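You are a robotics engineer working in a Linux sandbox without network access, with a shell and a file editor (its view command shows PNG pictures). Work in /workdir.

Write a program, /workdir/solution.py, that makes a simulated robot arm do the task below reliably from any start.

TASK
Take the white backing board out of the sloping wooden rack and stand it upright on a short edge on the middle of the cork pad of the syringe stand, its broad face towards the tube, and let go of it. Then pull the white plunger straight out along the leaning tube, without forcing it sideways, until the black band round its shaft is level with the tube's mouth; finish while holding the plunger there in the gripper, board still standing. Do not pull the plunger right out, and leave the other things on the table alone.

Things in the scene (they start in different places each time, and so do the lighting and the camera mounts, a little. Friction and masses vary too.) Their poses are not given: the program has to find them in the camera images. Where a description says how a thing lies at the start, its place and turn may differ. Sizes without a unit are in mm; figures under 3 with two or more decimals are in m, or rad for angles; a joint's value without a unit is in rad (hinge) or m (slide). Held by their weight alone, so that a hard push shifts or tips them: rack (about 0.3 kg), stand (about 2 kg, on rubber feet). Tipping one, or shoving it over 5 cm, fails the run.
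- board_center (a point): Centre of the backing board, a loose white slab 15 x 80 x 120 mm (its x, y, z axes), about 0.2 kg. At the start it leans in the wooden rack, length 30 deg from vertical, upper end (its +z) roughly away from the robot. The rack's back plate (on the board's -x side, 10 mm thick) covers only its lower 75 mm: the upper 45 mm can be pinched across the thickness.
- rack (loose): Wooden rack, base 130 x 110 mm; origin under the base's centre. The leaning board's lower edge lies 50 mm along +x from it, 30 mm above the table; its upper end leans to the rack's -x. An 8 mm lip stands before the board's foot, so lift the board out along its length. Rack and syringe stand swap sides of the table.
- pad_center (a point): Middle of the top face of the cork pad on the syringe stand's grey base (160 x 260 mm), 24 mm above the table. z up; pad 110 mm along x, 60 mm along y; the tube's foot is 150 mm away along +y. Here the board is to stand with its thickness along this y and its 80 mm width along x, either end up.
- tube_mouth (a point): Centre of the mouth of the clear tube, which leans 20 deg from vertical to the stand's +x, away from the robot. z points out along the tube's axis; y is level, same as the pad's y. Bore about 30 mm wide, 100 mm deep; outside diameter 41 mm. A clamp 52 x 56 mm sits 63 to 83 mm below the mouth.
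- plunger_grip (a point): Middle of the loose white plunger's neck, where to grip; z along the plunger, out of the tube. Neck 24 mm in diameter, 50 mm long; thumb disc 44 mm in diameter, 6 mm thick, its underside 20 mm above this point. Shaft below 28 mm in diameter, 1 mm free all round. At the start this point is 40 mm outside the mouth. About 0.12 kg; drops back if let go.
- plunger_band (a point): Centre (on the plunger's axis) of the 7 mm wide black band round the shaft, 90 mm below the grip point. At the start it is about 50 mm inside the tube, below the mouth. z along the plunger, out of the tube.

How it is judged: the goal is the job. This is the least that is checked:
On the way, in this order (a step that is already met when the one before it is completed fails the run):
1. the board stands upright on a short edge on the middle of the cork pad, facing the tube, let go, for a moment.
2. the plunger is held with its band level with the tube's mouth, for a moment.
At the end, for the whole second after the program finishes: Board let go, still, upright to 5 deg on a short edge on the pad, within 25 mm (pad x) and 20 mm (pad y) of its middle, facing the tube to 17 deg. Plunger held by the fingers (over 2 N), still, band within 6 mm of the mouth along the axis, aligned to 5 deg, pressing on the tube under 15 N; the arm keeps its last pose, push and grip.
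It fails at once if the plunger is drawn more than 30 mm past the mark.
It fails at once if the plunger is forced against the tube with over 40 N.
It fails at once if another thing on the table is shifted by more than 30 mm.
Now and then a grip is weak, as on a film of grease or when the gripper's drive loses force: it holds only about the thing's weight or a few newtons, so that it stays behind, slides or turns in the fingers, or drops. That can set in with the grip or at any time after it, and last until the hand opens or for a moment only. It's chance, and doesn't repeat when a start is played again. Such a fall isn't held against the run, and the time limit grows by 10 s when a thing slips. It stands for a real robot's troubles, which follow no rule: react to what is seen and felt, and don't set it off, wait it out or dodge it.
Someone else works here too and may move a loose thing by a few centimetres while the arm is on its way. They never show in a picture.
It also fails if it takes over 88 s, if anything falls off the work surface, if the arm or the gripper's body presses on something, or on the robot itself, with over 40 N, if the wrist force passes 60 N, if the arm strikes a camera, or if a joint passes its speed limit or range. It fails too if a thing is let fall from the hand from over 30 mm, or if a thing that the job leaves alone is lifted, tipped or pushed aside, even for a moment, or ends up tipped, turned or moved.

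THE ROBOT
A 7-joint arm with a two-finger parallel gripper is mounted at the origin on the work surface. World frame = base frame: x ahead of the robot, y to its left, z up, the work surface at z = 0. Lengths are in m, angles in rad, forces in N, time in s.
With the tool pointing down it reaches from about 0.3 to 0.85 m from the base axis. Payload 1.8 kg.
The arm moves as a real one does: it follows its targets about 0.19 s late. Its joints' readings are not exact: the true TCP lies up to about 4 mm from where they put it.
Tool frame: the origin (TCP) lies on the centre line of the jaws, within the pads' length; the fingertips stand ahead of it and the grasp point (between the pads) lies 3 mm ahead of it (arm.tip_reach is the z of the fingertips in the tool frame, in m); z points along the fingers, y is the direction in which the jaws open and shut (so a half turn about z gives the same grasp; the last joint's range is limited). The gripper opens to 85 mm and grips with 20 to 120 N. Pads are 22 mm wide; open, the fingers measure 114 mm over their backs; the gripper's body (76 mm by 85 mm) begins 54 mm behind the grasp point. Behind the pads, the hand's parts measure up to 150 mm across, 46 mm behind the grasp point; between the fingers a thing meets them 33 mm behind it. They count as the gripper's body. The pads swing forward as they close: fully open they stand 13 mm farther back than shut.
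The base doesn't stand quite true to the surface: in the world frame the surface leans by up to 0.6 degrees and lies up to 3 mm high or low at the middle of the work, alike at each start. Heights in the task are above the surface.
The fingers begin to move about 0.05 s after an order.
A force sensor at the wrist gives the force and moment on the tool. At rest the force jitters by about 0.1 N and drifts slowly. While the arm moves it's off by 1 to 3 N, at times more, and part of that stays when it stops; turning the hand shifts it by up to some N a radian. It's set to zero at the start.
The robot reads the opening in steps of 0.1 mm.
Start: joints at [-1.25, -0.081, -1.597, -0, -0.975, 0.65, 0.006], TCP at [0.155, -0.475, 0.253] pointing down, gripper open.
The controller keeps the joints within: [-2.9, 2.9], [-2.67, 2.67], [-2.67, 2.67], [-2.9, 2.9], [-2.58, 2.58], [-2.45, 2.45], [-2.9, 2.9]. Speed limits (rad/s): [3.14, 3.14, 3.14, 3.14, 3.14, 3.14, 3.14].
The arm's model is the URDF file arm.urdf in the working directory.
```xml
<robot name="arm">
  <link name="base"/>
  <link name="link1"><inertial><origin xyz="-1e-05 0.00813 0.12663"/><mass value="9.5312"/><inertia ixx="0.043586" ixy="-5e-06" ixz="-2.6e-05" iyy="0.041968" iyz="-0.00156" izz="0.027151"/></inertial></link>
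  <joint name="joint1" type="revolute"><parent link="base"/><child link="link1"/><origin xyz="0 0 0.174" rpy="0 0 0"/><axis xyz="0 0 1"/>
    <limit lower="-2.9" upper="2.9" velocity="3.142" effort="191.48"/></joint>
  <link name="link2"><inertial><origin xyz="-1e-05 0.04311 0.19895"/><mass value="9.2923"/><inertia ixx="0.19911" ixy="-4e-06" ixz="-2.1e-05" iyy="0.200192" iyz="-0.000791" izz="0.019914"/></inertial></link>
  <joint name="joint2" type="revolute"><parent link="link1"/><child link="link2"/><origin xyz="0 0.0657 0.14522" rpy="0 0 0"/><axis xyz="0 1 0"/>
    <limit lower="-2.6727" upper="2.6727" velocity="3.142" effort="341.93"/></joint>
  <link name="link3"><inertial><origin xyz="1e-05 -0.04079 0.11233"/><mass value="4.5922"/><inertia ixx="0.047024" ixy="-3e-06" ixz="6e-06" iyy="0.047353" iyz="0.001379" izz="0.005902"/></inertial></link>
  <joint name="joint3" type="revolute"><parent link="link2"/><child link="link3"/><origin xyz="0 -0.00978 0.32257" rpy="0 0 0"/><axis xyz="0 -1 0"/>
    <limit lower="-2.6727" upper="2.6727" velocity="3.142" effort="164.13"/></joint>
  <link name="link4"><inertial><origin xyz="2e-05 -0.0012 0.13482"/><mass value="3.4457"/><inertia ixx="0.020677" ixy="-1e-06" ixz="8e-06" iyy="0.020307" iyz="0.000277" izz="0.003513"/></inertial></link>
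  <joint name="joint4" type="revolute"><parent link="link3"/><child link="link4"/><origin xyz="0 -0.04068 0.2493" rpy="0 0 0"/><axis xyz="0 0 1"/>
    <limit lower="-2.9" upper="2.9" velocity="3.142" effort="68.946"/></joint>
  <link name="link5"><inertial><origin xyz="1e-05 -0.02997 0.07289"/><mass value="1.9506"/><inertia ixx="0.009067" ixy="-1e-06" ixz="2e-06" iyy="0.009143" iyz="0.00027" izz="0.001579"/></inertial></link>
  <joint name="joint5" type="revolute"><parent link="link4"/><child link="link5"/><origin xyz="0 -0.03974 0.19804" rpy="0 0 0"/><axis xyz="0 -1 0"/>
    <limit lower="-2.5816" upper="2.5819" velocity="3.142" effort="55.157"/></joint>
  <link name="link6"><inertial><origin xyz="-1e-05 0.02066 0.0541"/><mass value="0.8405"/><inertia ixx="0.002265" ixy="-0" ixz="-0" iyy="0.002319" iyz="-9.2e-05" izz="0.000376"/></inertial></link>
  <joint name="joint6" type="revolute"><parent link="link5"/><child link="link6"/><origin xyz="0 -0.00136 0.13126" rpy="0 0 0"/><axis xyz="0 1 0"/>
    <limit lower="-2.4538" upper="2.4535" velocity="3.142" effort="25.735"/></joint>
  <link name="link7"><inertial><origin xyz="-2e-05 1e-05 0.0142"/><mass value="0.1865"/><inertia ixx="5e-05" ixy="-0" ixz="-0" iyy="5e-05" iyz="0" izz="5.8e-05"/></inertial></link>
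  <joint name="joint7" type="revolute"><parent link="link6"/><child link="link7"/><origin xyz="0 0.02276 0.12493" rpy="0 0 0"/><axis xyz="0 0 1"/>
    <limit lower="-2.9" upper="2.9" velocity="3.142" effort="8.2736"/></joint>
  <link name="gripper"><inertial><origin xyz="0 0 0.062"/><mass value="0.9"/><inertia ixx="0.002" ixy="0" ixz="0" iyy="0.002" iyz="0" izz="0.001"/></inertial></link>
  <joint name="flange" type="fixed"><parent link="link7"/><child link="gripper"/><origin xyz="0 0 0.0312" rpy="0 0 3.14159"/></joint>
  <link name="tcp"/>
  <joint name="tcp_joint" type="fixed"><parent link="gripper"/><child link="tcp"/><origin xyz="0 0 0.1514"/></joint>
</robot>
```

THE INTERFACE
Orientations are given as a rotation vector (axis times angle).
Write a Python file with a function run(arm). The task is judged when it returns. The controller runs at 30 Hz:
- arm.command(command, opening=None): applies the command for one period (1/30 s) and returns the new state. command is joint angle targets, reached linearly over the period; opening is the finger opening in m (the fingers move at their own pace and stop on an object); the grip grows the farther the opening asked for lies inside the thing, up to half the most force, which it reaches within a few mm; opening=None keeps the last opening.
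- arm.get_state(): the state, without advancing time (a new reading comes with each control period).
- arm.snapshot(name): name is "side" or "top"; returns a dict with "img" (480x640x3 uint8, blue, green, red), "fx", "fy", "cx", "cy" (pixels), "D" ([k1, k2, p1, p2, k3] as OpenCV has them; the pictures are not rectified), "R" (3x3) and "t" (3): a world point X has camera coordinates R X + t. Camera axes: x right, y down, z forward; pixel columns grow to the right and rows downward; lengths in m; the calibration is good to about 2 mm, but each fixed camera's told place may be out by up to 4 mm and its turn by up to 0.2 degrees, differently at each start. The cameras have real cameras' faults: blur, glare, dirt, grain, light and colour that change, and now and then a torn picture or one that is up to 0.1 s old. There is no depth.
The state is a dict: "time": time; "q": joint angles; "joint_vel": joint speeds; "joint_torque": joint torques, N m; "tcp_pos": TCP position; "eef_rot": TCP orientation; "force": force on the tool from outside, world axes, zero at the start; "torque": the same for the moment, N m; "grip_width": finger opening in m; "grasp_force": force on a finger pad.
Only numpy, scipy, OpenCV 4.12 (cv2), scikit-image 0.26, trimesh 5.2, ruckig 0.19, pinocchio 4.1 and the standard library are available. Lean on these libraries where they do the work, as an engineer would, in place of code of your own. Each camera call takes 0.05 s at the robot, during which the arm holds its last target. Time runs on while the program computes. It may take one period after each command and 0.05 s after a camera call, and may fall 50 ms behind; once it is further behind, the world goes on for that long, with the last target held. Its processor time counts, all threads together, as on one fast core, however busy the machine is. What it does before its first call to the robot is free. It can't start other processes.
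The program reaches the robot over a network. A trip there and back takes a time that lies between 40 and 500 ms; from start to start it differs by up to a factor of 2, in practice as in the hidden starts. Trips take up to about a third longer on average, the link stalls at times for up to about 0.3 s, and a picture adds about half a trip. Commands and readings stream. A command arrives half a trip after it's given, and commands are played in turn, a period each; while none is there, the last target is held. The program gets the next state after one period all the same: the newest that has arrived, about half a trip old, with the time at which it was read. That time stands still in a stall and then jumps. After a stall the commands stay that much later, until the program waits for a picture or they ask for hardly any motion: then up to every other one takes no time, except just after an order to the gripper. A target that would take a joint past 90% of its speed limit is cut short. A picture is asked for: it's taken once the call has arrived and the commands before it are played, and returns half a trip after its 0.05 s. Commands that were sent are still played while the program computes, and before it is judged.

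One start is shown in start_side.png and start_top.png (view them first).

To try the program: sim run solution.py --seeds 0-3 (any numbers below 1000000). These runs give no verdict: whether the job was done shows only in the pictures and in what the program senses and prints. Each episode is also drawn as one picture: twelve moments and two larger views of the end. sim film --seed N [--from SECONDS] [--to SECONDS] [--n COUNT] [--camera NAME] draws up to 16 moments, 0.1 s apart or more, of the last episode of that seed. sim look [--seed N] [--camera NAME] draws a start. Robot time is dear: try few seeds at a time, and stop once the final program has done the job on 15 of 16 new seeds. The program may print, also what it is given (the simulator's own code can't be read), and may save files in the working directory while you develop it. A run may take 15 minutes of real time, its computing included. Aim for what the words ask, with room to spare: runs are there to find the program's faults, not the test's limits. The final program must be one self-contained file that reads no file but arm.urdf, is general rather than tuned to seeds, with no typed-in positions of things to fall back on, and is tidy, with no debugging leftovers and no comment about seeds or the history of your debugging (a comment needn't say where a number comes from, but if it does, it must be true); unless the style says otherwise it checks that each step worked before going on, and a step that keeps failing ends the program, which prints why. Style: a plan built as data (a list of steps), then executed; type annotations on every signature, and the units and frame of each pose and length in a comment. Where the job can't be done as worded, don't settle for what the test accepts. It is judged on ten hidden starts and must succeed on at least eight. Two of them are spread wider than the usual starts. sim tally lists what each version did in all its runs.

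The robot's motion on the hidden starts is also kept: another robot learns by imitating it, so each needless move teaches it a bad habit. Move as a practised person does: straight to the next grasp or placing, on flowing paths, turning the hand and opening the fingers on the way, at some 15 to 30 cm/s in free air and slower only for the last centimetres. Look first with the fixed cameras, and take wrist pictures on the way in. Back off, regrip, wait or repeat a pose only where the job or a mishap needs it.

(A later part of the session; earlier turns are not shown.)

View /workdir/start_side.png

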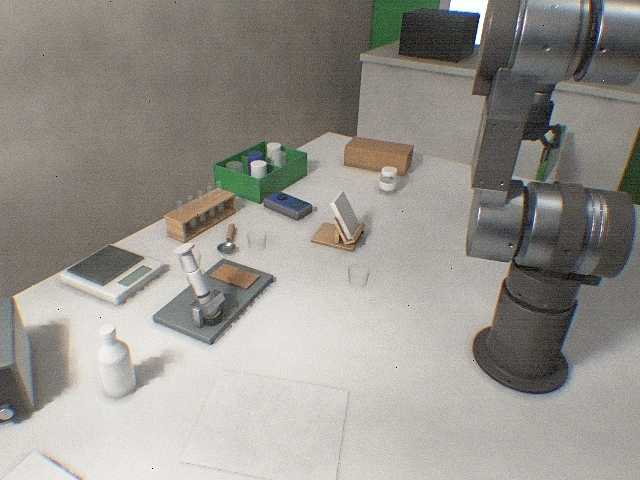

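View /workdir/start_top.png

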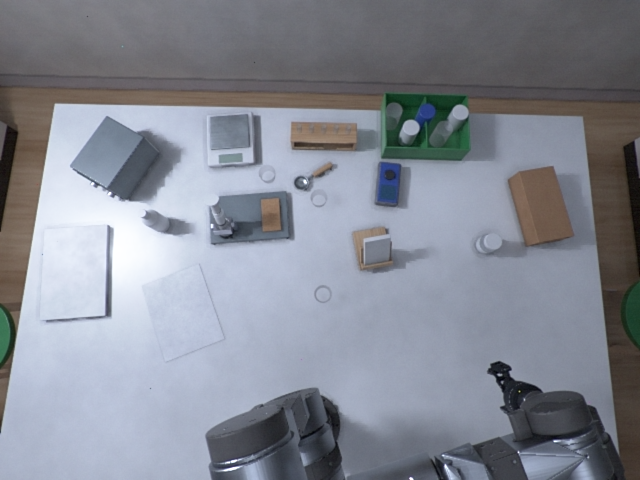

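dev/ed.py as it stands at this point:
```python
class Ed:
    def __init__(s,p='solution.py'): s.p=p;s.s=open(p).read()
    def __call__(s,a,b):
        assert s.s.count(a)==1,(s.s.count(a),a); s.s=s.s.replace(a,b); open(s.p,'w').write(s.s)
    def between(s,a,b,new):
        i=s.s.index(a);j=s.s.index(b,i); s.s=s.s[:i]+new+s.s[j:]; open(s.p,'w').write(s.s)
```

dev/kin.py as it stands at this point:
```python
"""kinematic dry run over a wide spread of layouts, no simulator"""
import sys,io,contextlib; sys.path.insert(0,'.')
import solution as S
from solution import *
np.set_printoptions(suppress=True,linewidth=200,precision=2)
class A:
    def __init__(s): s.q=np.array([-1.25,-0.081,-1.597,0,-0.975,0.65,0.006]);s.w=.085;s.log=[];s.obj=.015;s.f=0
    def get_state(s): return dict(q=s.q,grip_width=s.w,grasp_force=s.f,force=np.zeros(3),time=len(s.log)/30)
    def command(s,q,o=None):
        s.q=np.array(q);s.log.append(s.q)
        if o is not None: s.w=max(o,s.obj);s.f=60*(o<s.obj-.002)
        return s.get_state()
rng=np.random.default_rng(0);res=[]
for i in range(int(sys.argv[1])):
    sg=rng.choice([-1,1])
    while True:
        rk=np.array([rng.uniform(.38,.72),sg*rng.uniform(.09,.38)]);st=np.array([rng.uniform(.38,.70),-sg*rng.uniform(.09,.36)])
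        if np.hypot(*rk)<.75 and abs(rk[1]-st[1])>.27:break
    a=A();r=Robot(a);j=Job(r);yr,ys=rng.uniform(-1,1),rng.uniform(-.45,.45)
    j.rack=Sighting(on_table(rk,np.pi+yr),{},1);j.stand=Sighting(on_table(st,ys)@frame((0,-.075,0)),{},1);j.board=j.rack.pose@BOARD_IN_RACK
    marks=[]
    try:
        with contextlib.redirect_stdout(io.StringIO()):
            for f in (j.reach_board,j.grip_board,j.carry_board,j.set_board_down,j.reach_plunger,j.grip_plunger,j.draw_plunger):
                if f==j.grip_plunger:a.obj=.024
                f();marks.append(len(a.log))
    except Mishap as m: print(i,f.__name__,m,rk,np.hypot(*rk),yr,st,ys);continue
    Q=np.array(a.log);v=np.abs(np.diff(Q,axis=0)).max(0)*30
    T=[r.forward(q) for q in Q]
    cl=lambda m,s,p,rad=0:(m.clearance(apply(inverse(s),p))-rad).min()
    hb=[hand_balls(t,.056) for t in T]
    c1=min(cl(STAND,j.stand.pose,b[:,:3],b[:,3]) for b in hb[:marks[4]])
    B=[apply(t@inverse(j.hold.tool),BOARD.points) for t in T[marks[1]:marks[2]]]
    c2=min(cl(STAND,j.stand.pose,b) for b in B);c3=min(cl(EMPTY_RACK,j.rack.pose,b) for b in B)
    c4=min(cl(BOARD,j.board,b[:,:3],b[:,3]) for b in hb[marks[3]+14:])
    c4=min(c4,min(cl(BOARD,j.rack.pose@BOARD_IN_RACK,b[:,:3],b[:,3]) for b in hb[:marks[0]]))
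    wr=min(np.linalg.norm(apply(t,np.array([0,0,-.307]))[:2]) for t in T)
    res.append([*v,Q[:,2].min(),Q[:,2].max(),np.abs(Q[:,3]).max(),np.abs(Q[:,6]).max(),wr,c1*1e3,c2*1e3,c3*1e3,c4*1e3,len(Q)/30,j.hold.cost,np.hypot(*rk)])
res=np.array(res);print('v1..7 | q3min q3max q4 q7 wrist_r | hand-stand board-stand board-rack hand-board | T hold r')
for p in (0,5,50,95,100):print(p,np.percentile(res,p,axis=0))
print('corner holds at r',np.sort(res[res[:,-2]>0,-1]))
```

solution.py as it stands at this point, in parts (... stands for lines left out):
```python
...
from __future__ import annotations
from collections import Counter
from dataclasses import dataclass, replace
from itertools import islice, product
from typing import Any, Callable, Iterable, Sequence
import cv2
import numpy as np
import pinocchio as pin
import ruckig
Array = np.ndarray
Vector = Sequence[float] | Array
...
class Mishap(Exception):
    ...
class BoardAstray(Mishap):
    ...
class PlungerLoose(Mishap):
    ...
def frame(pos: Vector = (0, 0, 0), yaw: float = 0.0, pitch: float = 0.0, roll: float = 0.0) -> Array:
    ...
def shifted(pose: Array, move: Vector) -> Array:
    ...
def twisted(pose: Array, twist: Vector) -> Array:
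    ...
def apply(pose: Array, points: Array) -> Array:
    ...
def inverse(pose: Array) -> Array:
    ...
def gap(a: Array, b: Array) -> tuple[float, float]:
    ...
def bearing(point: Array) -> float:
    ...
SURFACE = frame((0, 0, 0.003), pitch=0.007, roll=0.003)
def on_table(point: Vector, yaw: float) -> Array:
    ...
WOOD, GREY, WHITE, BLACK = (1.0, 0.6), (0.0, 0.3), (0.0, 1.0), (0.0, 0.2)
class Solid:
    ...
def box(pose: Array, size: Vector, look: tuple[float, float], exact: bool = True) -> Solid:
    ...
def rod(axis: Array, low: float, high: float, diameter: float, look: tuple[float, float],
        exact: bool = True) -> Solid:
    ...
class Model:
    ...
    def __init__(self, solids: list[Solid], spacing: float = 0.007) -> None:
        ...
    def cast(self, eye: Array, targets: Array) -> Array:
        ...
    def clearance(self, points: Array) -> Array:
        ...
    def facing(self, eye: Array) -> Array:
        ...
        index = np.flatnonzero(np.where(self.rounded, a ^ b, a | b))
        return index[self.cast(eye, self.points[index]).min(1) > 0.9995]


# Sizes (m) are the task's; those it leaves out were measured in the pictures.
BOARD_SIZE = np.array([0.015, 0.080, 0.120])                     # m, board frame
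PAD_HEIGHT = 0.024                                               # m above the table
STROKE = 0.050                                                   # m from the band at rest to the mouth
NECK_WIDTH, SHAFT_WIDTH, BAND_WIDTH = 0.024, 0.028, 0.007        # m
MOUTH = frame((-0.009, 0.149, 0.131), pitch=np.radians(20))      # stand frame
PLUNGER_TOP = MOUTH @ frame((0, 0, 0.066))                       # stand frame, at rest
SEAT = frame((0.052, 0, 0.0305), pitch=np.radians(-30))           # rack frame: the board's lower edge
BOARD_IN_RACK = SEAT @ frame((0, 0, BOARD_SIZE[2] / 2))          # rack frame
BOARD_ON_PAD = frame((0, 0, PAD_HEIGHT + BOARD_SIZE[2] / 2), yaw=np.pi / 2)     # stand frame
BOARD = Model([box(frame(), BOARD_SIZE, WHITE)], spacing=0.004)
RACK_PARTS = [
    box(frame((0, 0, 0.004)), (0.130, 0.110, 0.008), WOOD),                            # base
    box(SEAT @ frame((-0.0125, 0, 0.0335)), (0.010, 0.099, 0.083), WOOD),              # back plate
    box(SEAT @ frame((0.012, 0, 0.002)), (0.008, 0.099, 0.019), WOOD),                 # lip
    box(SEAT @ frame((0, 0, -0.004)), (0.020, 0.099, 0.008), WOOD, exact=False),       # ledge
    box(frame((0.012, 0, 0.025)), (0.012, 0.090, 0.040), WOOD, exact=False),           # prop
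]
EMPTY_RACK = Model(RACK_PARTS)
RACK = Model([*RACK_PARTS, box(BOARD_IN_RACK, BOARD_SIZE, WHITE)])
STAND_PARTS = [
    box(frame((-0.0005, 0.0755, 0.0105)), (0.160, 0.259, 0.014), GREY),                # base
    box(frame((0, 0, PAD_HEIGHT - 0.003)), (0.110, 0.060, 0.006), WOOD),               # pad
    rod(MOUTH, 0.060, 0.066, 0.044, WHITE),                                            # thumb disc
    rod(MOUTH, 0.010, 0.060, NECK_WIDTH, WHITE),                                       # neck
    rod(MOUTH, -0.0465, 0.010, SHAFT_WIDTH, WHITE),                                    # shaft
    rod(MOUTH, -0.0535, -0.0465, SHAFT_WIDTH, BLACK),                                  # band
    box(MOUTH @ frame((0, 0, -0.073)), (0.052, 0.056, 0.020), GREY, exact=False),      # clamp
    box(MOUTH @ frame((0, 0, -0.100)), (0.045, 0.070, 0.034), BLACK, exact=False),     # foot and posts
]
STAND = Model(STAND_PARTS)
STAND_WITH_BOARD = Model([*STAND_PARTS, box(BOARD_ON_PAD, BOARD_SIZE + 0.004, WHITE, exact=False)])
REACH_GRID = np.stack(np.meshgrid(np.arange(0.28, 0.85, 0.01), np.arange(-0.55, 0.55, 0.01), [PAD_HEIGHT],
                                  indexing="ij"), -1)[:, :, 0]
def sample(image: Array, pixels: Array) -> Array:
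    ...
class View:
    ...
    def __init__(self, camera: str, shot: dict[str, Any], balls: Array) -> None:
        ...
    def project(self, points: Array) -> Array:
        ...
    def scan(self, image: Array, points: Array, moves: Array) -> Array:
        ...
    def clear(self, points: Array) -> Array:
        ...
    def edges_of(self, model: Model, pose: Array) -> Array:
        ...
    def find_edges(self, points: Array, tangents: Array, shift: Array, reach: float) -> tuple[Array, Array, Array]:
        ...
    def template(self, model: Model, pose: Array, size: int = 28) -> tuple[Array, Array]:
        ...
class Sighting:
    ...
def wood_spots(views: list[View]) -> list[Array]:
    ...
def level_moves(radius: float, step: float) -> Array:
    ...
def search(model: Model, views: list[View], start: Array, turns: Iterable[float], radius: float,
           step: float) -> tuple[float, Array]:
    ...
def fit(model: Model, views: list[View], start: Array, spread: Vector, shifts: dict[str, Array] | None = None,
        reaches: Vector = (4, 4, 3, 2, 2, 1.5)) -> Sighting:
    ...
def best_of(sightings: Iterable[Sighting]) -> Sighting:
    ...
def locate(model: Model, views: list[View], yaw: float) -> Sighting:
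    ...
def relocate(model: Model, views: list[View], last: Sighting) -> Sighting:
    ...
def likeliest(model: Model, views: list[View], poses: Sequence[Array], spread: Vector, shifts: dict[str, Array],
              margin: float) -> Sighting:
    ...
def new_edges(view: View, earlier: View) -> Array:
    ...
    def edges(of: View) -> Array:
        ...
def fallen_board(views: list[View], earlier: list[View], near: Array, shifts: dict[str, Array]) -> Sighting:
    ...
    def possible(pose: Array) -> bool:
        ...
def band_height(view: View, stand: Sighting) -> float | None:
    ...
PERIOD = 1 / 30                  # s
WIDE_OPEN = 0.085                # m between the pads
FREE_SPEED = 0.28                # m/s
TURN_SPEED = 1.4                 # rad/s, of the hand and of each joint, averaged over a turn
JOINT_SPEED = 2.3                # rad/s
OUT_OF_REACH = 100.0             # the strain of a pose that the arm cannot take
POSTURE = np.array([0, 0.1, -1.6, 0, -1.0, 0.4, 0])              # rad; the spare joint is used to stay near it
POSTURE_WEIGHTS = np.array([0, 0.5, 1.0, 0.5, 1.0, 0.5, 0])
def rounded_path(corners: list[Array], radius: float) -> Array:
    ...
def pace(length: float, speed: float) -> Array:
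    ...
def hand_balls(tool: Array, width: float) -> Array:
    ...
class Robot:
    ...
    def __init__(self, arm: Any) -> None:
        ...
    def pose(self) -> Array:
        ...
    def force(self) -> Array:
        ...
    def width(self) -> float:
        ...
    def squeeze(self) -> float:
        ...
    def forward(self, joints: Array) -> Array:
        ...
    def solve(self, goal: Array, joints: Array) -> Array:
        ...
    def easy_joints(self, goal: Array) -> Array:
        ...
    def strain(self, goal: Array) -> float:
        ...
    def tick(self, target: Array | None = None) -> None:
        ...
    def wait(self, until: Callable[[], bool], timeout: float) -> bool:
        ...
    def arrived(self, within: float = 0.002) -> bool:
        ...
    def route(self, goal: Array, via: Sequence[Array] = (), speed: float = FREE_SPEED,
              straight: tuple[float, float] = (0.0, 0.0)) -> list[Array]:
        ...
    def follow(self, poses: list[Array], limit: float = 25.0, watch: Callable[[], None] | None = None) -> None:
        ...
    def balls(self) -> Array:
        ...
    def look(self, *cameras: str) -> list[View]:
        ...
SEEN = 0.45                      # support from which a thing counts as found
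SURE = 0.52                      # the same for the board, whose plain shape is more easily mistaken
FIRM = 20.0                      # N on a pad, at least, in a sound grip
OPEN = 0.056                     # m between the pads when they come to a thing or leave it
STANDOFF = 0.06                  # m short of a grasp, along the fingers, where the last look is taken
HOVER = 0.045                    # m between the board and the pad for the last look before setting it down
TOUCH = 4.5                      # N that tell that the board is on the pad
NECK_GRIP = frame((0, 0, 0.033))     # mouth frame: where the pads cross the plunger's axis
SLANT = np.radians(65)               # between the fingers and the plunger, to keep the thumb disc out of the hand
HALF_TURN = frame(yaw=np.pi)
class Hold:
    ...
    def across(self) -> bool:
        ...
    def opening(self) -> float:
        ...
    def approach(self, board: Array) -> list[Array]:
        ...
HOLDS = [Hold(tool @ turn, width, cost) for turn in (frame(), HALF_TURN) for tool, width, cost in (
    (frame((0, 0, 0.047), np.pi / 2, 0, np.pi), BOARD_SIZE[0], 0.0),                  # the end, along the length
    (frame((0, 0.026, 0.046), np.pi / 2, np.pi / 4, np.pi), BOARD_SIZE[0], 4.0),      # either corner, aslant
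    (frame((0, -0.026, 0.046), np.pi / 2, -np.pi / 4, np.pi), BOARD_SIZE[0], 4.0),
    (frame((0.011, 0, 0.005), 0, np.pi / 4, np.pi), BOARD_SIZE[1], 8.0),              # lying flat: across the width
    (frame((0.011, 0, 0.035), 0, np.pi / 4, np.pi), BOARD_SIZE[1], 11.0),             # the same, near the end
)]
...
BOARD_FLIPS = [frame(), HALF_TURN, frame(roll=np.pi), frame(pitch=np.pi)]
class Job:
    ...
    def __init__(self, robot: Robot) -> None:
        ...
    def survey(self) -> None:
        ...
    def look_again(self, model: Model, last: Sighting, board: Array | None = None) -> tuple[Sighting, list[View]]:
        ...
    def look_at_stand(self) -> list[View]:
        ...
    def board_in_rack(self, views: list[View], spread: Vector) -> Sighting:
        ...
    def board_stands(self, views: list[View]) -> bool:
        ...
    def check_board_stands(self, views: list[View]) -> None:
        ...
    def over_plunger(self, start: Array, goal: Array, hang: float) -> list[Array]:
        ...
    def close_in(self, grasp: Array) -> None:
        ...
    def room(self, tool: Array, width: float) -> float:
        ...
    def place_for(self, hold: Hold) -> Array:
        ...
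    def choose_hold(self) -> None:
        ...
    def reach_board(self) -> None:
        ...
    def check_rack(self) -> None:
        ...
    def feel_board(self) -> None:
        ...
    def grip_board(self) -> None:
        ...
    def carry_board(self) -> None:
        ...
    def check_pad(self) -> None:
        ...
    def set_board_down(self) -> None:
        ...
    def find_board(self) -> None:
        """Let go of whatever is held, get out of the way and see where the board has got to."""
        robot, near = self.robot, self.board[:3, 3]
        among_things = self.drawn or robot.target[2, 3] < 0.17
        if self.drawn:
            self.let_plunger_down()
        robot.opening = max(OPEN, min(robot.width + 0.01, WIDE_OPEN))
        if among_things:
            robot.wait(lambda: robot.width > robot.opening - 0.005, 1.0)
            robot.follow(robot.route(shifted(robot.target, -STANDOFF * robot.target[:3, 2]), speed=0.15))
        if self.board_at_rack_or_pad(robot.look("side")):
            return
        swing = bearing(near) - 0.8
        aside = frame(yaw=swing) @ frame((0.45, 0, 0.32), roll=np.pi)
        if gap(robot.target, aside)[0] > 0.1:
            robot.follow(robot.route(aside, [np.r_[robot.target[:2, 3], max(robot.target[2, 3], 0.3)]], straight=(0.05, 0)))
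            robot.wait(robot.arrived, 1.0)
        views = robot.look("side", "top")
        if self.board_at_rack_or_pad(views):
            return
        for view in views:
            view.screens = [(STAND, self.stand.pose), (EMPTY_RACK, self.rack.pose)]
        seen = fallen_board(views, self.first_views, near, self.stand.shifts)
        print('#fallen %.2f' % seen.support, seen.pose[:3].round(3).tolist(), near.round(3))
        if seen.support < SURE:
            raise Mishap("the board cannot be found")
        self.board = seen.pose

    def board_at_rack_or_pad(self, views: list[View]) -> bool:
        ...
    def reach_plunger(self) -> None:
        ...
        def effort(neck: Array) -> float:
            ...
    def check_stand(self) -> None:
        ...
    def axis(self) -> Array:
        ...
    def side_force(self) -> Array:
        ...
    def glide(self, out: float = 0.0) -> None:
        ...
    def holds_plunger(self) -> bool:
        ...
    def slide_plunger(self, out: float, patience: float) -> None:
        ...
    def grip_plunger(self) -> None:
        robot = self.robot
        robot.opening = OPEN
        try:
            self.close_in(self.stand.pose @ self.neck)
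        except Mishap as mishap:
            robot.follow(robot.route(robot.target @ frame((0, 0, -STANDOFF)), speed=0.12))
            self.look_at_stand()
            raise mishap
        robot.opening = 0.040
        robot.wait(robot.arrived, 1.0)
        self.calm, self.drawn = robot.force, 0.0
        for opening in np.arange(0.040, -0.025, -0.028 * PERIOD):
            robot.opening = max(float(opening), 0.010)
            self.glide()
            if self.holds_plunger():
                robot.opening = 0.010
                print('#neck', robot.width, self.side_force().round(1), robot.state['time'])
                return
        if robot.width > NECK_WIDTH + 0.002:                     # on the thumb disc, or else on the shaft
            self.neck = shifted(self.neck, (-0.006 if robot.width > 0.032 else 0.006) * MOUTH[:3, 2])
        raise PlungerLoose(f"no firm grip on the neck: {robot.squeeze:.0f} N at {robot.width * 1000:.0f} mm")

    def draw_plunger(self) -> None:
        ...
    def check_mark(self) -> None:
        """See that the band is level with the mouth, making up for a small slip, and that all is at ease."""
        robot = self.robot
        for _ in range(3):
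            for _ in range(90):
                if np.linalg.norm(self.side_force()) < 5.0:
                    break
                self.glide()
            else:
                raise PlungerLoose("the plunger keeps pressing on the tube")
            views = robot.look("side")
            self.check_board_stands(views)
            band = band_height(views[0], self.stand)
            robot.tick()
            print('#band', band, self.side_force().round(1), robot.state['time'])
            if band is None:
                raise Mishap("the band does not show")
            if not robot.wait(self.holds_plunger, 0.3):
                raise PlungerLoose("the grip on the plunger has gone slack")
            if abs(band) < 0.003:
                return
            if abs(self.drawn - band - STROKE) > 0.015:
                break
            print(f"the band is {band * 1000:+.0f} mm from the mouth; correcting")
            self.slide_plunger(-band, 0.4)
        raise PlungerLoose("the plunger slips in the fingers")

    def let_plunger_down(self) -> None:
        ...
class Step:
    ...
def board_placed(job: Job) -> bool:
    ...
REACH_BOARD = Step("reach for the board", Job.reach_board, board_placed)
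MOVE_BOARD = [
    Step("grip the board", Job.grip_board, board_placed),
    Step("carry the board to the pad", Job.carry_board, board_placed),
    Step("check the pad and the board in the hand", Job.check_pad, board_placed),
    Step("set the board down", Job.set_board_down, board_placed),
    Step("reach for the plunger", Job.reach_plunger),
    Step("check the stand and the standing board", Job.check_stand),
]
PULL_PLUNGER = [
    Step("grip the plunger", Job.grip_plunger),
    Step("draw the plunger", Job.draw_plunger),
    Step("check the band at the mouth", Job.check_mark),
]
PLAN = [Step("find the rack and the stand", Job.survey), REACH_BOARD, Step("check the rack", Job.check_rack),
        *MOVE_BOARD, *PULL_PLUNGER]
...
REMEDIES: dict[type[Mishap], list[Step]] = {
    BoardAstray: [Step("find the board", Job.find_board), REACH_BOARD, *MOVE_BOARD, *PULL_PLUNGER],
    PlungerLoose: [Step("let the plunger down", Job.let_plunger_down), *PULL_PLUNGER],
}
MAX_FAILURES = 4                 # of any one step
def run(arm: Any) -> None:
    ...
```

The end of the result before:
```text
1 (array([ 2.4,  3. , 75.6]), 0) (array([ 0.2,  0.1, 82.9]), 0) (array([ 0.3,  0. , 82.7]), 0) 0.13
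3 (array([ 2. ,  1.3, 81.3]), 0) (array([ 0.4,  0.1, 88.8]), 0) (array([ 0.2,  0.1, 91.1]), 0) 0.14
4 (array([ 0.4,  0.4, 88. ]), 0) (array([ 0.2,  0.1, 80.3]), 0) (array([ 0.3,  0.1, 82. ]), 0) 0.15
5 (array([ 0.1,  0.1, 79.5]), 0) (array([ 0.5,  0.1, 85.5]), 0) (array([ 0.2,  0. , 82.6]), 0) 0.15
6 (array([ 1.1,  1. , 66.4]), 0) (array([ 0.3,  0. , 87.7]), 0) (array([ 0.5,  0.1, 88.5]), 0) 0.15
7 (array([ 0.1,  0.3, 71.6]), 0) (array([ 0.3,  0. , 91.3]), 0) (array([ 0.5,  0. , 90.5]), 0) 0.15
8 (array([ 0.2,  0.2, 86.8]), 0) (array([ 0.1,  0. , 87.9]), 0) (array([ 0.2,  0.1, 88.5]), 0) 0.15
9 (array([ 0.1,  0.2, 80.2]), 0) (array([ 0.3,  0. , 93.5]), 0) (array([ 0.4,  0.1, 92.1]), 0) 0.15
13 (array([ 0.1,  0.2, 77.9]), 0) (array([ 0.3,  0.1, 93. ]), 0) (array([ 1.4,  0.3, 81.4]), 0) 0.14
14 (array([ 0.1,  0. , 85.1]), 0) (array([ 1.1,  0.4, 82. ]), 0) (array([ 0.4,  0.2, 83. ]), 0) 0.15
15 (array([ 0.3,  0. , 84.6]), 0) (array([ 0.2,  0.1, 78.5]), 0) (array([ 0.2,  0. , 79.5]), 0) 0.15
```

```bash
cd /workdir; cp solution.py dev/debug_version.py; sed -i "/^ *print('#/d" solution.py; python - <<'E'
import sys; sys.path.insert(0,'dev')
from ed import Ed
e=Ed()
e("STROKE = 0.050 ","STROKE = 0.051 ")
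e("if abs(band) < 0.003:","if abs(band) < 0.0025:")
e("        robot.wait(robot.arrived, 1.0)\n        self.calm","        robot.wait(lambda: robot.arrived(0.004), 1.0)\n        self.calm")
e=Ed('dev/kin.py')
e("abs(rk[1]-st[1])>.27","abs(rk[1]-st[1])>.22")
e("    c1=min(cl(STAND,j.stand.pose,b[:,:3],b[:,3]) for b in hb[:marks[4]])\n","""    from scipy.spatial import cKDTree
    kd=cKDTree(apply(j.stand.pose,STAND.points));dd=[(kd.query(b[:,:3])[0]-b[:,3]).min() for b in hb]
    c1=min(dd[:marks[3]]);c5=min(dd[marks[3]:marks[4]])
    if c1<.012:print('close',i,round(c1,3),np.argmin(dd[:marks[3]]),marks,rk,yr,st,ys)
""")
e("wr,c1*1e3,","wr,c1*1e3,c5*1e3,");e("hand-stand ","hand-stand(board part, plunger reach) ")
E
OMP_NUM_THREADS=1 python dev/kin.py 300; sed -n '/the job$/,$p' solution.py; awk 'length>120' solution.py; wc -l solution.py
```

```text
135 reach_board the board lies where the hand cannot take it [ 0.65 -0.33] 0.7336341737868125 -0.44571949393571453 [0.5  0.31] 0.1854974000821335
244 reach_board the board lies where the hand cannot take it [ 0.69 -0.26] 0.7353106858708554 -0.3569699024567101 [0.39 0.3 ] 0.40680665601287286
v1..7 | q3min q3max q4 q7 wrist_r | hand-stand(board part, plunger reach) board-stand board-rack hand-board | T hold r
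0 [ 0.47  0.42  0.49  0.22  0.19  0.37  0.4  -2.39 -1.44  0.05  0.41  0.27 23.45 -8.9  16.33 -0.   12.14 12.77  0.    0.4 ]
5 [ 0.52  0.6   0.67  0.3   0.23  0.5   0.58 -2.33 -1.31  0.13  0.65  0.31 38.54  0.92 26.86 -0.   12.87 13.2   0.    0.44]
50 [ 0.79  1.34  1.72  0.89  0.39  1.7   1.57 -2.01 -0.84  0.45  1.48  0.4  62.91 28.26 45.    0.   13.31 14.8   0.    0.59]
95 [ 1.38  1.83  2.25  1.79  1.29  2.26  2.12 -1.77 -0.19  0.92  1.94  0.48 62.93 34.93 45.    0.   13.47 16.63  0.    0.72]
100 [ 1.69  1.91  2.29  2.02  2.17  2.3   2.28 -1.69 -0.05  0.99  2.03  0.5  75.25 34.93 45.    0.   13.5  17.27  4.    0.74]
corner holds at r [0.71 0.71 0.71 0.72 0.72 0.72 0.72 0.72 0.73 0.73 0.73 0.74 0.74]
# ---------------------------------------------------------------- the job

SEEN = 0.45                      # support from which a thing counts as found
SURE = 0.52                      # the same for the board, whose plain shape is more easily mistaken
FIRM = 20.0                      # N on a pad, at least, in a sound grip
OPEN = 0.056                     # m between the pads when they come to a thing or leave it
STANDOFF = 0.06                  # m short of a grasp, along the fingers, where the last look is taken
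HOVER = 0.045                    # m between the board and the pad for the last look before setting it down
TOUCH = 4.5                      # N that tell that the board is on the pad
NECK_GRIP = frame((0, 0, 0.033))     # mouth frame: where the pads cross the plunger's axis
SLANT = np.radians(65)               # between the fingers and the plunger, to keep the thumb disc out of the hand
HALF_TURN = frame(yaw=np.pi)


@dataclass(frozen=True, eq=False)
class Hold:
    """A way to hold the board. Its +z end is the one that will be on top."""
    tool: Array                  # TCP pose, board frame
    width: float                 # m between the pads
    cost: float                  # reluctance to use it

    @property
    def across(self) -> bool:
        """Whether the pads span the board's width rather than its thickness."""
        return self.width > OPEN

    @property
    def opening(self) -> float:
        """Gap between the pads (m) for coming and leaving."""
        return WIDE_OPEN if self.across else OPEN

    def approach(self, board: Array) -> list[Array]:
        """TCP poses from the standoff to the grasp, for a board at the given pose.

        The width only just fits between the pads, so there the hand comes tilted, lowers one pad beside
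        the board, nudges the board square with it, and then lowers the other.
        """
        if not self.across:
            return [board @ self.tool @ frame((0, 0, -STANDOFF)), board @ self.tool]
        side = self.tool[1, 1]
        pivot = frame((-0.004, side * WIDE_OPEN / 2, 0))         # board frame: the first pad's tip
        tilted = pivot @ frame(yaw=side * 0.23) @ inverse(pivot) @ self.tool
        return [board @ shifted(pose, (up, side * out, 0)) for pose, up, out in (
            (tilted, STANDOFF, 0.007), (tilted, 0, 0.007), (tilted, 0, -0.008), (self.tool, 0, -0.006))]


HOLDS = [Hold(tool @ turn, width, cost) for turn in (frame(), HALF_TURN) for tool, width, cost in (
    (frame((0, 0, 0.047), np.pi / 2, 0, np.pi), BOARD_SIZE[0], 0.0),                  # the end, along the length
    (frame((0, 0.026, 0.046), np.pi / 2, np.pi / 4, np.pi), BOARD_SIZE[0], 4.0),      # either corner, aslant
    (frame((0, -0.026, 0.046), np.pi / 2, -np.pi / 4, np.pi), BOARD_SIZE[0], 4.0),
    (frame((0.011, 0, 0.005), 0, np.pi / 4, np.pi), BOARD_SIZE[1], 8.0),              # lying flat: across the width
    (frame((0.011, 0, 0.035), 0, np.pi / 4, np.pi), BOARD_SIZE[1], 11.0),             # the same, near the end
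)]
# The board looks the same after each of these turns (board frame).
BOARD_FLIPS = [frame(), HALF_TURN, frame(roll=np.pi), frame(pitch=np.pi)]


class Job:
    """What is known of the scene, and the steps that change it. A step that fails raises a Mishap."""

    first_views: list[View]
    rack: Sighting
    stand: Sighting
    board: Array                 # the board's pose when it was last known to be out of the hand
    hold: Hold                   # how the board is held, or is about to be
    neck: Array                  # TCP pose for gripping the plunger at rest, stand frame

    def __init__(self, robot: Robot) -> None:
        self.robot = robot
        self.placed = False                      # the board stands on the pad
        self.blocked: list[Array] = []           # TCP poses at which the board could not be taken
        self.drawn = 0.0                         # m the hand has gone along the tube since it gripped
        self.calm = np.zeros(3)                  # N read at the wrist just before it gripped the plunger

    # -- looking

    def survey(self) -> None:
        self.first_views = views = self.robot.look("side", "top")
        self.stand, self.rack = locate(STAND, views, 0.0), locate(RACK, views, np.pi)
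        if min(self.stand.support, self.rack.support) < SEEN:
            raise Mishap("the rack and the stand do not both show")
        self.board = self.rack.pose @ BOARD_IN_RACK

    def look_again(self, model: Model, last: Sighting, board: Array | None = None) -> tuple[Sighting, list[View]]:
        """Where a thing is now, in case it was pushed. The board may hide part of it from the given pose."""
        for cameras in (("side",), ("side", "top")):
            views = self.robot.look(*cameras)
            for view in views:
                view.screens = [] if board is None else [(BOARD, board)]
            now = relocate(model, views, last)
            if now.support > 0.7 or now.support > SEEN and now.pose is last.pose:
                break
        return now, views

    def look_at_stand(self) -> list[View]:
        """Update the stand's pose. The board either stands on it or hangs before it in the hand."""
        if self.placed:
            now, views = self.look_again(STAND_WITH_BOARD, self.stand)
        else:
            now, views = self.look_again(STAND, self.stand, self.robot.target @ inverse(self.hold.tool))
        if now.support < SEEN:
            raise Mishap("the stand does not show near where it was")
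        self.stand = now
        return views

    def board_in_rack(self, views: list[View], spread: Vector) -> Sighting:
        """Look for the board along the rack's ledge; spread (m, rad, board frame) as for fit."""
        for view in views:
            view.screens = [(EMPTY_RACK, self.rack.pose)]
        poses = [self.rack.pose @ BOARD_IN_RACK @ frame((0, y, 0)) for y in (0, -0.012, 0.012, -0.028, 0.028)]
        return likeliest(BOARD, views, poses, spread, self.rack.shifts, 0.15)

    def board_stands(self, views: list[View]) -> bool:
        """Whether the board is seen upright, facing the tube, near the middle of the pad."""
        for view in views:
            view.screens = [(STAND, self.stand.pose)]
        ideal = self.stand.pose @ BOARD_ON_PAD
        poses = [ideal @ frame((x, y, 0)) for x, y in product((0, -0.007, 0.007), (0, -0.01, 0.01))]
        seen = likeliest(BOARD, views, poses, (0.01, 0.01, 0.001, 0, 0, 0.1), self.stand.shifts, 0.0)
        across, along, _ = np.abs(apply(inverse(ideal), seen.pose[:3, 3]))
        self.placed = seen.support > SURE and across < 0.015 and along < 0.02 and gap(ideal, seen.pose)[1] < 0.22
        if self.placed:
            self.board = seen.pose
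        return self.placed

    def check_board_stands(self, views: list[View]) -> None:
        if not self.board_stands(views) and not self.board_stands(self.robot.look("side", "top")):
            raise BoardAstray("the board is not seen standing on the middle of the pad")

    # -- ways

    def over_plunger(self, start: Array, goal: Array, hang: float) -> list[Array]:
        """Points (m) from start to goal (m) by which whatever hangs `hang` (m) below the TCP clears the plunger."""
        top = (self.stand.pose @ PLUNGER_TOP)[:3, 3]
        way = goal - start
        length = np.linalg.norm(way[:2]) + 1e-6
        nearest = (top - start)[:2] @ way[:2] / length**2
        if np.linalg.norm((start + np.clip(nearest, 0, 1) * way - top)[:2]) > 0.125:
            return [start, goal]
        crest = [start + np.clip(nearest + s / length, 0, 1) * way for s in (-0.11, 0.11)]
        crest = [np.r_[p[:2], max(p[2], top[2] + hang + 0.04)] for p in crest]
        first, last = ([end] if np.linalg.norm((end - p)[:2]) > 0.05 else [] for end, p in zip((start, goal), crest))
        return [*first, *crest, *last]

    def close_in(self, grasp: Array) -> None:
        """Go the last centimetres to the TCP pose grasp, lining up first if the thing has been moved."""
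        robot = self.robot
        aside = np.linalg.norm(apply(inverse(grasp), robot.target[:3, 3])[:2])
        via = [apply(grasp, np.array([0, 0, -STANDOFF]))] if aside > 0.005 else []
        robot.follow(robot.route(grasp, via, 0.12), limit=12.0)

    # -- the board

    def room(self, tool: Array, width: float) -> float:
        """Room (m) between the hand, at the TCP pose tool and width (m) open, and the stand or the rack."""
        balls = hand_balls(tool, width)
        return min((model.clearance(apply(inverse(seen.pose), balls[:, :3])) - balls[:, 3]).min()
                   for model, seen in ((STAND, self.stand), (EMPTY_RACK, self.rack)))

    def place_for(self, hold: Hold) -> Array:
        """TCP pose that stands the board on the pad. A hand across the width must not be on the tube's side."""
        turns = [HALF_TURN] if hold.across else [frame(), HALF_TURN]
        return min((self.stand.pose @ BOARD_ON_PAD @ turn @ hold.tool for turn in turns), key=self.robot.strain)

    def choose_hold(self) -> None:
        """Pick the hold, and the end of the board to go on top, that is easiest to take and to set down."""
        options = []
        for flip, hold in product(BOARD_FLIPS, HOLDS):
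            board = self.board @ flip
            way = hold.approach(board)
            fits = board[2, 0] > 0.75 if hold.across else abs(board[2, 0]) < 0.8
            if fits and way[-1][2, 2] < -0.5 and min(self.room(pose, hold.opening) for pose in way) > -0.003:
                cost = (hold.cost + self.robot.strain(shifted(way[0], (0, 0, 0.04)))
                        + self.robot.strain(self.place_for(hold))
                        + 5 * sum(max(gap(way[-1], tried)) < 0.2 for tried in self.blocked))
                options += [(cost, board, hold)] if cost < OUT_OF_REACH else []
        if not options:
            raise BoardAstray("the board lies where the hand cannot take it")
        _, self.board, self.hold = min(options, key=lambda option: option[0])

    def reach_board(self) -> None:
        robot = self.robot
        self.choose_hold()
        before, robot.opening = self.hold.approach(self.board)[0], self.hold.opening
        far = gap(robot.target, before)[0] > 0.08
        via = self.over_plunger(robot.target[:3, 3], before[:3, 3] + [0, 0, 0.05], 0.02) if far else []
        robot.follow(robot.route(before, via, straight=(0, 0.02)))

    def check_rack(self) -> None:
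        self.rack, views = self.look_again(RACK, self.rack)
        if self.rack.support < SEEN:
            raise BoardAstray("the board and its rack do not show where they were")
        seen = self.board_in_rack(views, (0, 0.003, 0, 0, 0, 0))
        self.board = min((seen.pose @ flip for flip in BOARD_FLIPS), key=lambda pose: gap(pose, self.board)[1])

    def feel_board(self) -> None:
        if abs(self.robot.width - self.hold.width) > 0.004:
            self.board = self.robot.pose @ inverse(self.hold.tool)
            raise BoardAstray("the board is not between the fingers")

    def grip_board(self) -> None:
        robot, way = self.robot, self.hold.approach(self.board)
        try:
            if self.hold.across:
                for pose in way[1:]:
                    poses = robot.route(pose, speed=0.05 if pose is way[1] else 0.02)
                    robot.follow(poses + [pose] * 8, limit=10.0)
            else:
                self.close_in(way[-1])
        except Mishap as mishap:
            self.blocked.append(way[-1])
            raise BoardAstray(str(mishap)) from mishap
        robot.wait(lambda: robot.arrived(0.008), 1.0)
        robot.opening = self.hold.width - 0.015
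        if not robot.wait(lambda: robot.squeeze > FIRM and abs(robot.width - self.hold.width) < 0.003, 1.5):
            raise BoardAstray("the fingers got no firm grip on the board")

    def carry_board(self) -> None:
        robot = self.robot
        start, above = robot.target[:3, 3], shifted(self.place_for(self.hold), (0, 0, HOVER))
        # Out of the rack along the board's length until it is past the lip, then upwards.
        out = [start + 0.045 * self.board[:3, 2]] if self.board[2, 2] > 0.7 else []
        way = self.over_plunger((out or [start])[0] + [0, 0, 0.085], above[:3, 3] + [0, 0, 0.05], 0.11)
        robot.follow(robot.route(above, [*out, *way], straight=(0.08, 0.02)), watch=self.feel_board)

    def check_pad(self) -> None:
        """See where the pad is now, and whether the board has slid or turned in the fingers."""
        robot = self.robot
        views = self.look_at_stand()
        self.feel_board()
        for view in views:
            view.screens = [(STAND, self.stand.pose)]
        board = robot.pose @ inverse(self.hold.tool)
        jaws = np.abs(self.hold.tool[:3, 1])                     # board frame
        pivot = frame(self.hold.tool[:3, 3])
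        poses = [board @ twisted(pivot, np.r_[0, 0, 0, angle * jaws]) @ frame((0, 0, -slide)) @ inverse(pivot)
                 for slide, angle in product((0, 0.012, 0.024), (0, -0.17, 0.17, -0.35, 0.35, -0.52, 0.52))]
        spread = np.r_[0.002, 0.002, 0.004, 0.1 * jaws]
        seen = fit(BOARD, views, board, spread, self.stand.shifts)
        if seen.support < 0.7:
            seen = likeliest(BOARD, views, poses, spread, self.stand.shifts, 0.12)
        slide, angle = (board - seen.pose)[2, 3], gap(board, seen.pose)[1]
        if seen.support > SEEN and (slide > 0.006 or angle > 0.06):
            print(f"the board has slid {slide * 1000:.0f} mm and turned {np.degrees(angle):.0f} deg in the fingers")
            self.hold = replace(self.hold, tool=inverse(seen.pose) @ robot.pose)

    def set_board_down(self) -> None:
        robot = self.robot
        place = self.place_for(self.hold)
        height = max(robot.target[2, 3] - place[2, 3], 0.025)
        distance, angle = gap(robot.target, shifted(place, (0, 0, height)))
        if distance > 0.001 or angle > 0.005:
            robot.follow(robot.route(shifted(place, (0, 0, height)), speed=0.15), watch=self.feel_board)
        calm, speed = robot.force, 0.0
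        # A weak grip gives way before the touch is felt, so the lowest height ends the descent too.
        while (robot.force - calm)[2] < TOUCH and height > -0.014:
            self.feel_board()
            speed = min(speed + 0.4 * PERIOD, 0.07, 0.012 + 2.0 * max(0.0, height - 0.008))
            height -= speed * PERIOD
            robot.tick(shifted(place, (0, 0, height)))
        robot.tick(shifted(place, (0, 0, robot.pose[2, 3] - place[2, 3])))
        robot.opening = self.hold.opening
        if not robot.wait(lambda: robot.width > self.hold.width + 0.004, 2.0):
            raise Mishap("the fingers did not open")
        self.board, self.placed = self.stand.pose @ BOARD_ON_PAD, True

    def find_board(self) -> None:
        """Let go of whatever is held, get out of the way and see where the board has got to."""
        robot, near = self.robot, self.board[:3, 3]
        among_things = self.drawn or robot.target[2, 3] < 0.17
        if self.drawn:
            self.let_plunger_down()
        robot.opening = max(OPEN, min(robot.width + 0.01, WIDE_OPEN))
        if among_things:
            robot.wait(lambda: robot.width > robot.opening - 0.005, 1.0)
            robot.follow(robot.route(shifted(robot.target, -STANDOFF * robot.target[:3, 2]), speed=0.15))
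        if self.board_at_rack_or_pad(robot.look("side")):
            return
        swing = bearing(near) - 0.8
        aside = frame(yaw=swing) @ frame((0.45, 0, 0.32), roll=np.pi)
        if gap(robot.target, aside)[0] > 0.1:
            robot.follow(robot.route(aside, [np.r_[robot.target[:2, 3], max(robot.target[2, 3], 0.3)]], straight=(0.05, 0)))
            robot.wait(robot.arrived, 1.0)
        views = robot.look("side", "top")
        if self.board_at_rack_or_pad(views):
            return
        for view in views:
            view.screens = [(STAND, self.stand.pose), (EMPTY_RACK, self.rack.pose)]
        seen = fallen_board(views, self.first_views, near, self.stand.shifts)
        if seen.support < SURE:
            raise Mishap("the board cannot be found")
        self.board = seen.pose

    def board_at_rack_or_pad(self, views: list[View]) -> bool:
        """Update the rack's and the stand's poses; whether the board is seen in place at one of them."""
        rack, stand = relocate(EMPTY_RACK, views, self.rack), relocate(STAND, views, self.stand)
        self.rack, self.stand = (now if now.support > SEEN else last
                                 for now, last in ((rack, self.rack), (stand, self.stand)))
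        seen = self.board_in_rack(views, (0.001, 0.005, 0.001, 0.03, 0.03, 0.03))
        if seen.support > SURE:
            self.board, self.placed = seen.pose, False
            return True
        return self.board_stands(views)

    # -- the plunger

    def reach_plunger(self) -> None:
        robot = self.robot

        def effort(neck: Array) -> float:
            """The plunger is round, so the hand comes from the side that suits the arm and spares its base."""
            pose = self.stand.pose @ neck
            wrist = apply(pose, np.array([0, 0, -0.38]))
            return robot.strain(pose) + 400 * max(0.0, 0.28 - float(np.linalg.norm(wrist[:2]))) ** 2

        self.neck = min((MOUTH @ NECK_GRIP @ frame(yaw=yaw, pitch=-SLANT, roll=np.pi) @ frame((0, 0, -0.008))
                         for yaw in np.radians(range(-20, 81, 10))), key=effort)
        before = self.stand.pose @ self.neck @ frame((0, 0, -STANDOFF - 0.005))
        rise = before[2, 3] + 0.015 - robot.target[2, 3]         # up past the board's top first
        via = [robot.target[:3, 3] + [0, 0, rise]] if rise > 0.04 else []
        robot.follow(robot.route(before, via, straight=(max(rise - 0.04, 0.0), 0.0)))

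    def check_stand(self) -> None:
        self.check_board_stands(self.look_at_stand())

    @property
    def axis(self) -> Array:
        """Unit vector out along the tube."""
        return (self.stand.pose @ MOUTH)[:3, 2]

    def side_force(self) -> Array:
        """Force (N) on the hand across the tube."""
        push = self.robot.force - self.calm
        return push - (push @ self.axis) * self.axis

    def glide(self, out: float = 0.0) -> None:
        """Spend a period going `out` (m) along the tube, giving way to any force across it."""
        push = self.side_force()
        size = np.linalg.norm(push) + 1e-9
        give = push / size * np.clip(size - 1.5, 0, 12) * 0.0005 * PERIOD
        self.robot.tick(shifted(self.robot.target, out * self.axis + give))
        self.drawn += out

    def holds_plunger(self) -> bool:
        return self.robot.squeeze > FIRM and NECK_WIDTH - 0.004 < self.robot.width < NECK_WIDTH + 0.002

    def slide_plunger(self, out: float, patience: float) -> None:
        """Move the plunger `out` (m) along the tube; gives up if the grip is slack for `patience` (s)."""
        slack = 0.0
        for share in np.diff(np.r_[0, pace(abs(out), 0.05), np.ones(10)]):
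            self.glide(share * out)
            slack = 0.0 if self.holds_plunger() else slack + PERIOD
            if slack > patience:
                raise PlungerLoose("the grip on the plunger has gone slack")
            if np.linalg.norm(self.robot.force - self.calm) > 25 and out > 0:
                raise PlungerLoose("the plunger is binding in the tube")

    def grip_plunger(self) -> None:
        robot = self.robot
        robot.opening = OPEN
        try:
            self.close_in(self.stand.pose @ self.neck)
        except Mishap as mishap:
            robot.follow(robot.route(robot.target @ frame((0, 0, -STANDOFF)), speed=0.12))
            self.look_at_stand()
            raise mishap
        robot.opening = 0.040
        robot.wait(lambda: robot.arrived(0.004), 1.0)
        self.calm, self.drawn = robot.force, 0.0
        for opening in np.arange(0.040, -0.025, -0.028 * PERIOD):
            robot.opening = max(float(opening), 0.010)
            self.glide()
            if self.holds_plunger():
                robot.opening = 0.010
                return
        if robot.width > NECK_WIDTH + 0.002:                     # on the thumb disc, or else on the shaft
            self.neck = shifted(self.neck, (-0.006 if robot.width > 0.032 else 0.006) * MOUTH[:3, 2])
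        raise PlungerLoose(f"no firm grip on the neck: {robot.squeeze:.0f} N at {robot.width * 1000:.0f} mm")

    def draw_plunger(self) -> None:
        self.slide_plunger(STROKE - self.drawn, 0.4)

    def check_mark(self) -> None:
        """See that the band is level with the mouth, making up for a small slip, and that all is at ease."""
        robot = self.robot
        for _ in range(3):
            for _ in range(90):
                if np.linalg.norm(self.side_force()) < 5.0:
                    break
                self.glide()
            else:
                raise PlungerLoose("the plunger keeps pressing on the tube")
            views = robot.look("side")
            self.check_board_stands(views)
            band = band_height(views[0], self.stand)
            robot.tick()
            if band is None:
                raise Mishap("the band does not show")
            if not robot.wait(self.holds_plunger, 0.3):
                raise PlungerLoose("the grip on the plunger has gone slack")
            if abs(band) < 0.0025:
                return
            if abs(self.drawn - band - STROKE) > 0.015:
                break
            print(f"the band is {band * 1000:+.0f} mm from the mouth; correcting")
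            self.slide_plunger(-band, 0.4)
        raise PlungerLoose("the plunger slips in the fingers")

    def let_plunger_down(self) -> None:
        """Return the plunger to its seat, so that it does not drop, and open the fingers."""
        robot = self.robot
        band = band_height(robot.look("side")[0], self.stand) if self.drawn else None
        down = self.drawn if band is None else min(self.drawn, band + STROKE)
        if down > 0.002:
            self.slide_plunger(-down, np.inf)
        robot.opening, self.drawn = OPEN, 0.0
        if not robot.wait(lambda: robot.width > OPEN - 0.01, 2.0):
            raise Mishap("the fingers did not open")


# ---------------------------------------------------------------- the plan

@dataclass(frozen=True)
class Step:
    name: str
    action: Callable[[Job], None]
    needless: Callable[[Job], bool] = lambda job: False


def board_placed(job: Job) -> bool:
    return job.placed


REACH_BOARD = Step("reach for the board", Job.reach_board, board_placed)
MOVE_BOARD = [
    Step("grip the board", Job.grip_board, board_placed),
    Step("carry the board to the pad", Job.carry_board, board_placed),
    Step("check the pad and the board in the hand", Job.check_pad, board_placed),
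    Step("set the board down", Job.set_board_down, board_placed),
    Step("reach for the plunger", Job.reach_plunger),
    Step("check the stand and the standing board", Job.check_stand),
]
PULL_PLUNGER = [
    Step("grip the plunger", Job.grip_plunger),
    Step("draw the plunger", Job.draw_plunger),
    Step("check the band at the mouth", Job.check_mark),
]
PLAN = [Step("find the rack and the stand", Job.survey), REACH_BOARD, Step("check the rack", Job.check_rack),
        *MOVE_BOARD, *PULL_PLUNGER]
# What takes the place of the rest of the plan after a mishap. After any other kind the step is tried again.
REMEDIES: dict[type[Mishap], list[Step]] = {
    BoardAstray: [Step("find the board", Job.find_board), REACH_BOARD, *MOVE_BOARD, *PULL_PLUNGER],
    PlungerLoose: [Step("let the plunger down", Job.let_plunger_down), *PULL_PLUNGER],
}
MAX_FAILURES = 4                 # of any one step


def run(arm: Any) -> None:
    job, failures, todo = Job(Robot(arm)), Counter(), list(PLAN)
    while todo:
        step = todo.pop(0)
        if step.needless(job):
            continue
        try:
            step.action(job)
        except Mishap as mishap:
            failures[step.name] += 1
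            print(f"could not {step.name}: {mishap}")
            if failures[step.name] == MAX_FAILURES:
                print(f"giving up: that step has failed {MAX_FAILURES} times")
                return
            todo = list(REMEDIES.get(type(mishap), [step, *todo]))
    print("done: the board stands on the pad and the plunger is held at its mark")
            robot.follow(robot.route(aside, [np.r_[robot.target[:2, 3], max(robot.target[2, 3], 0.3)]], straight=(0.05, 0)))
1141 solution.py
```

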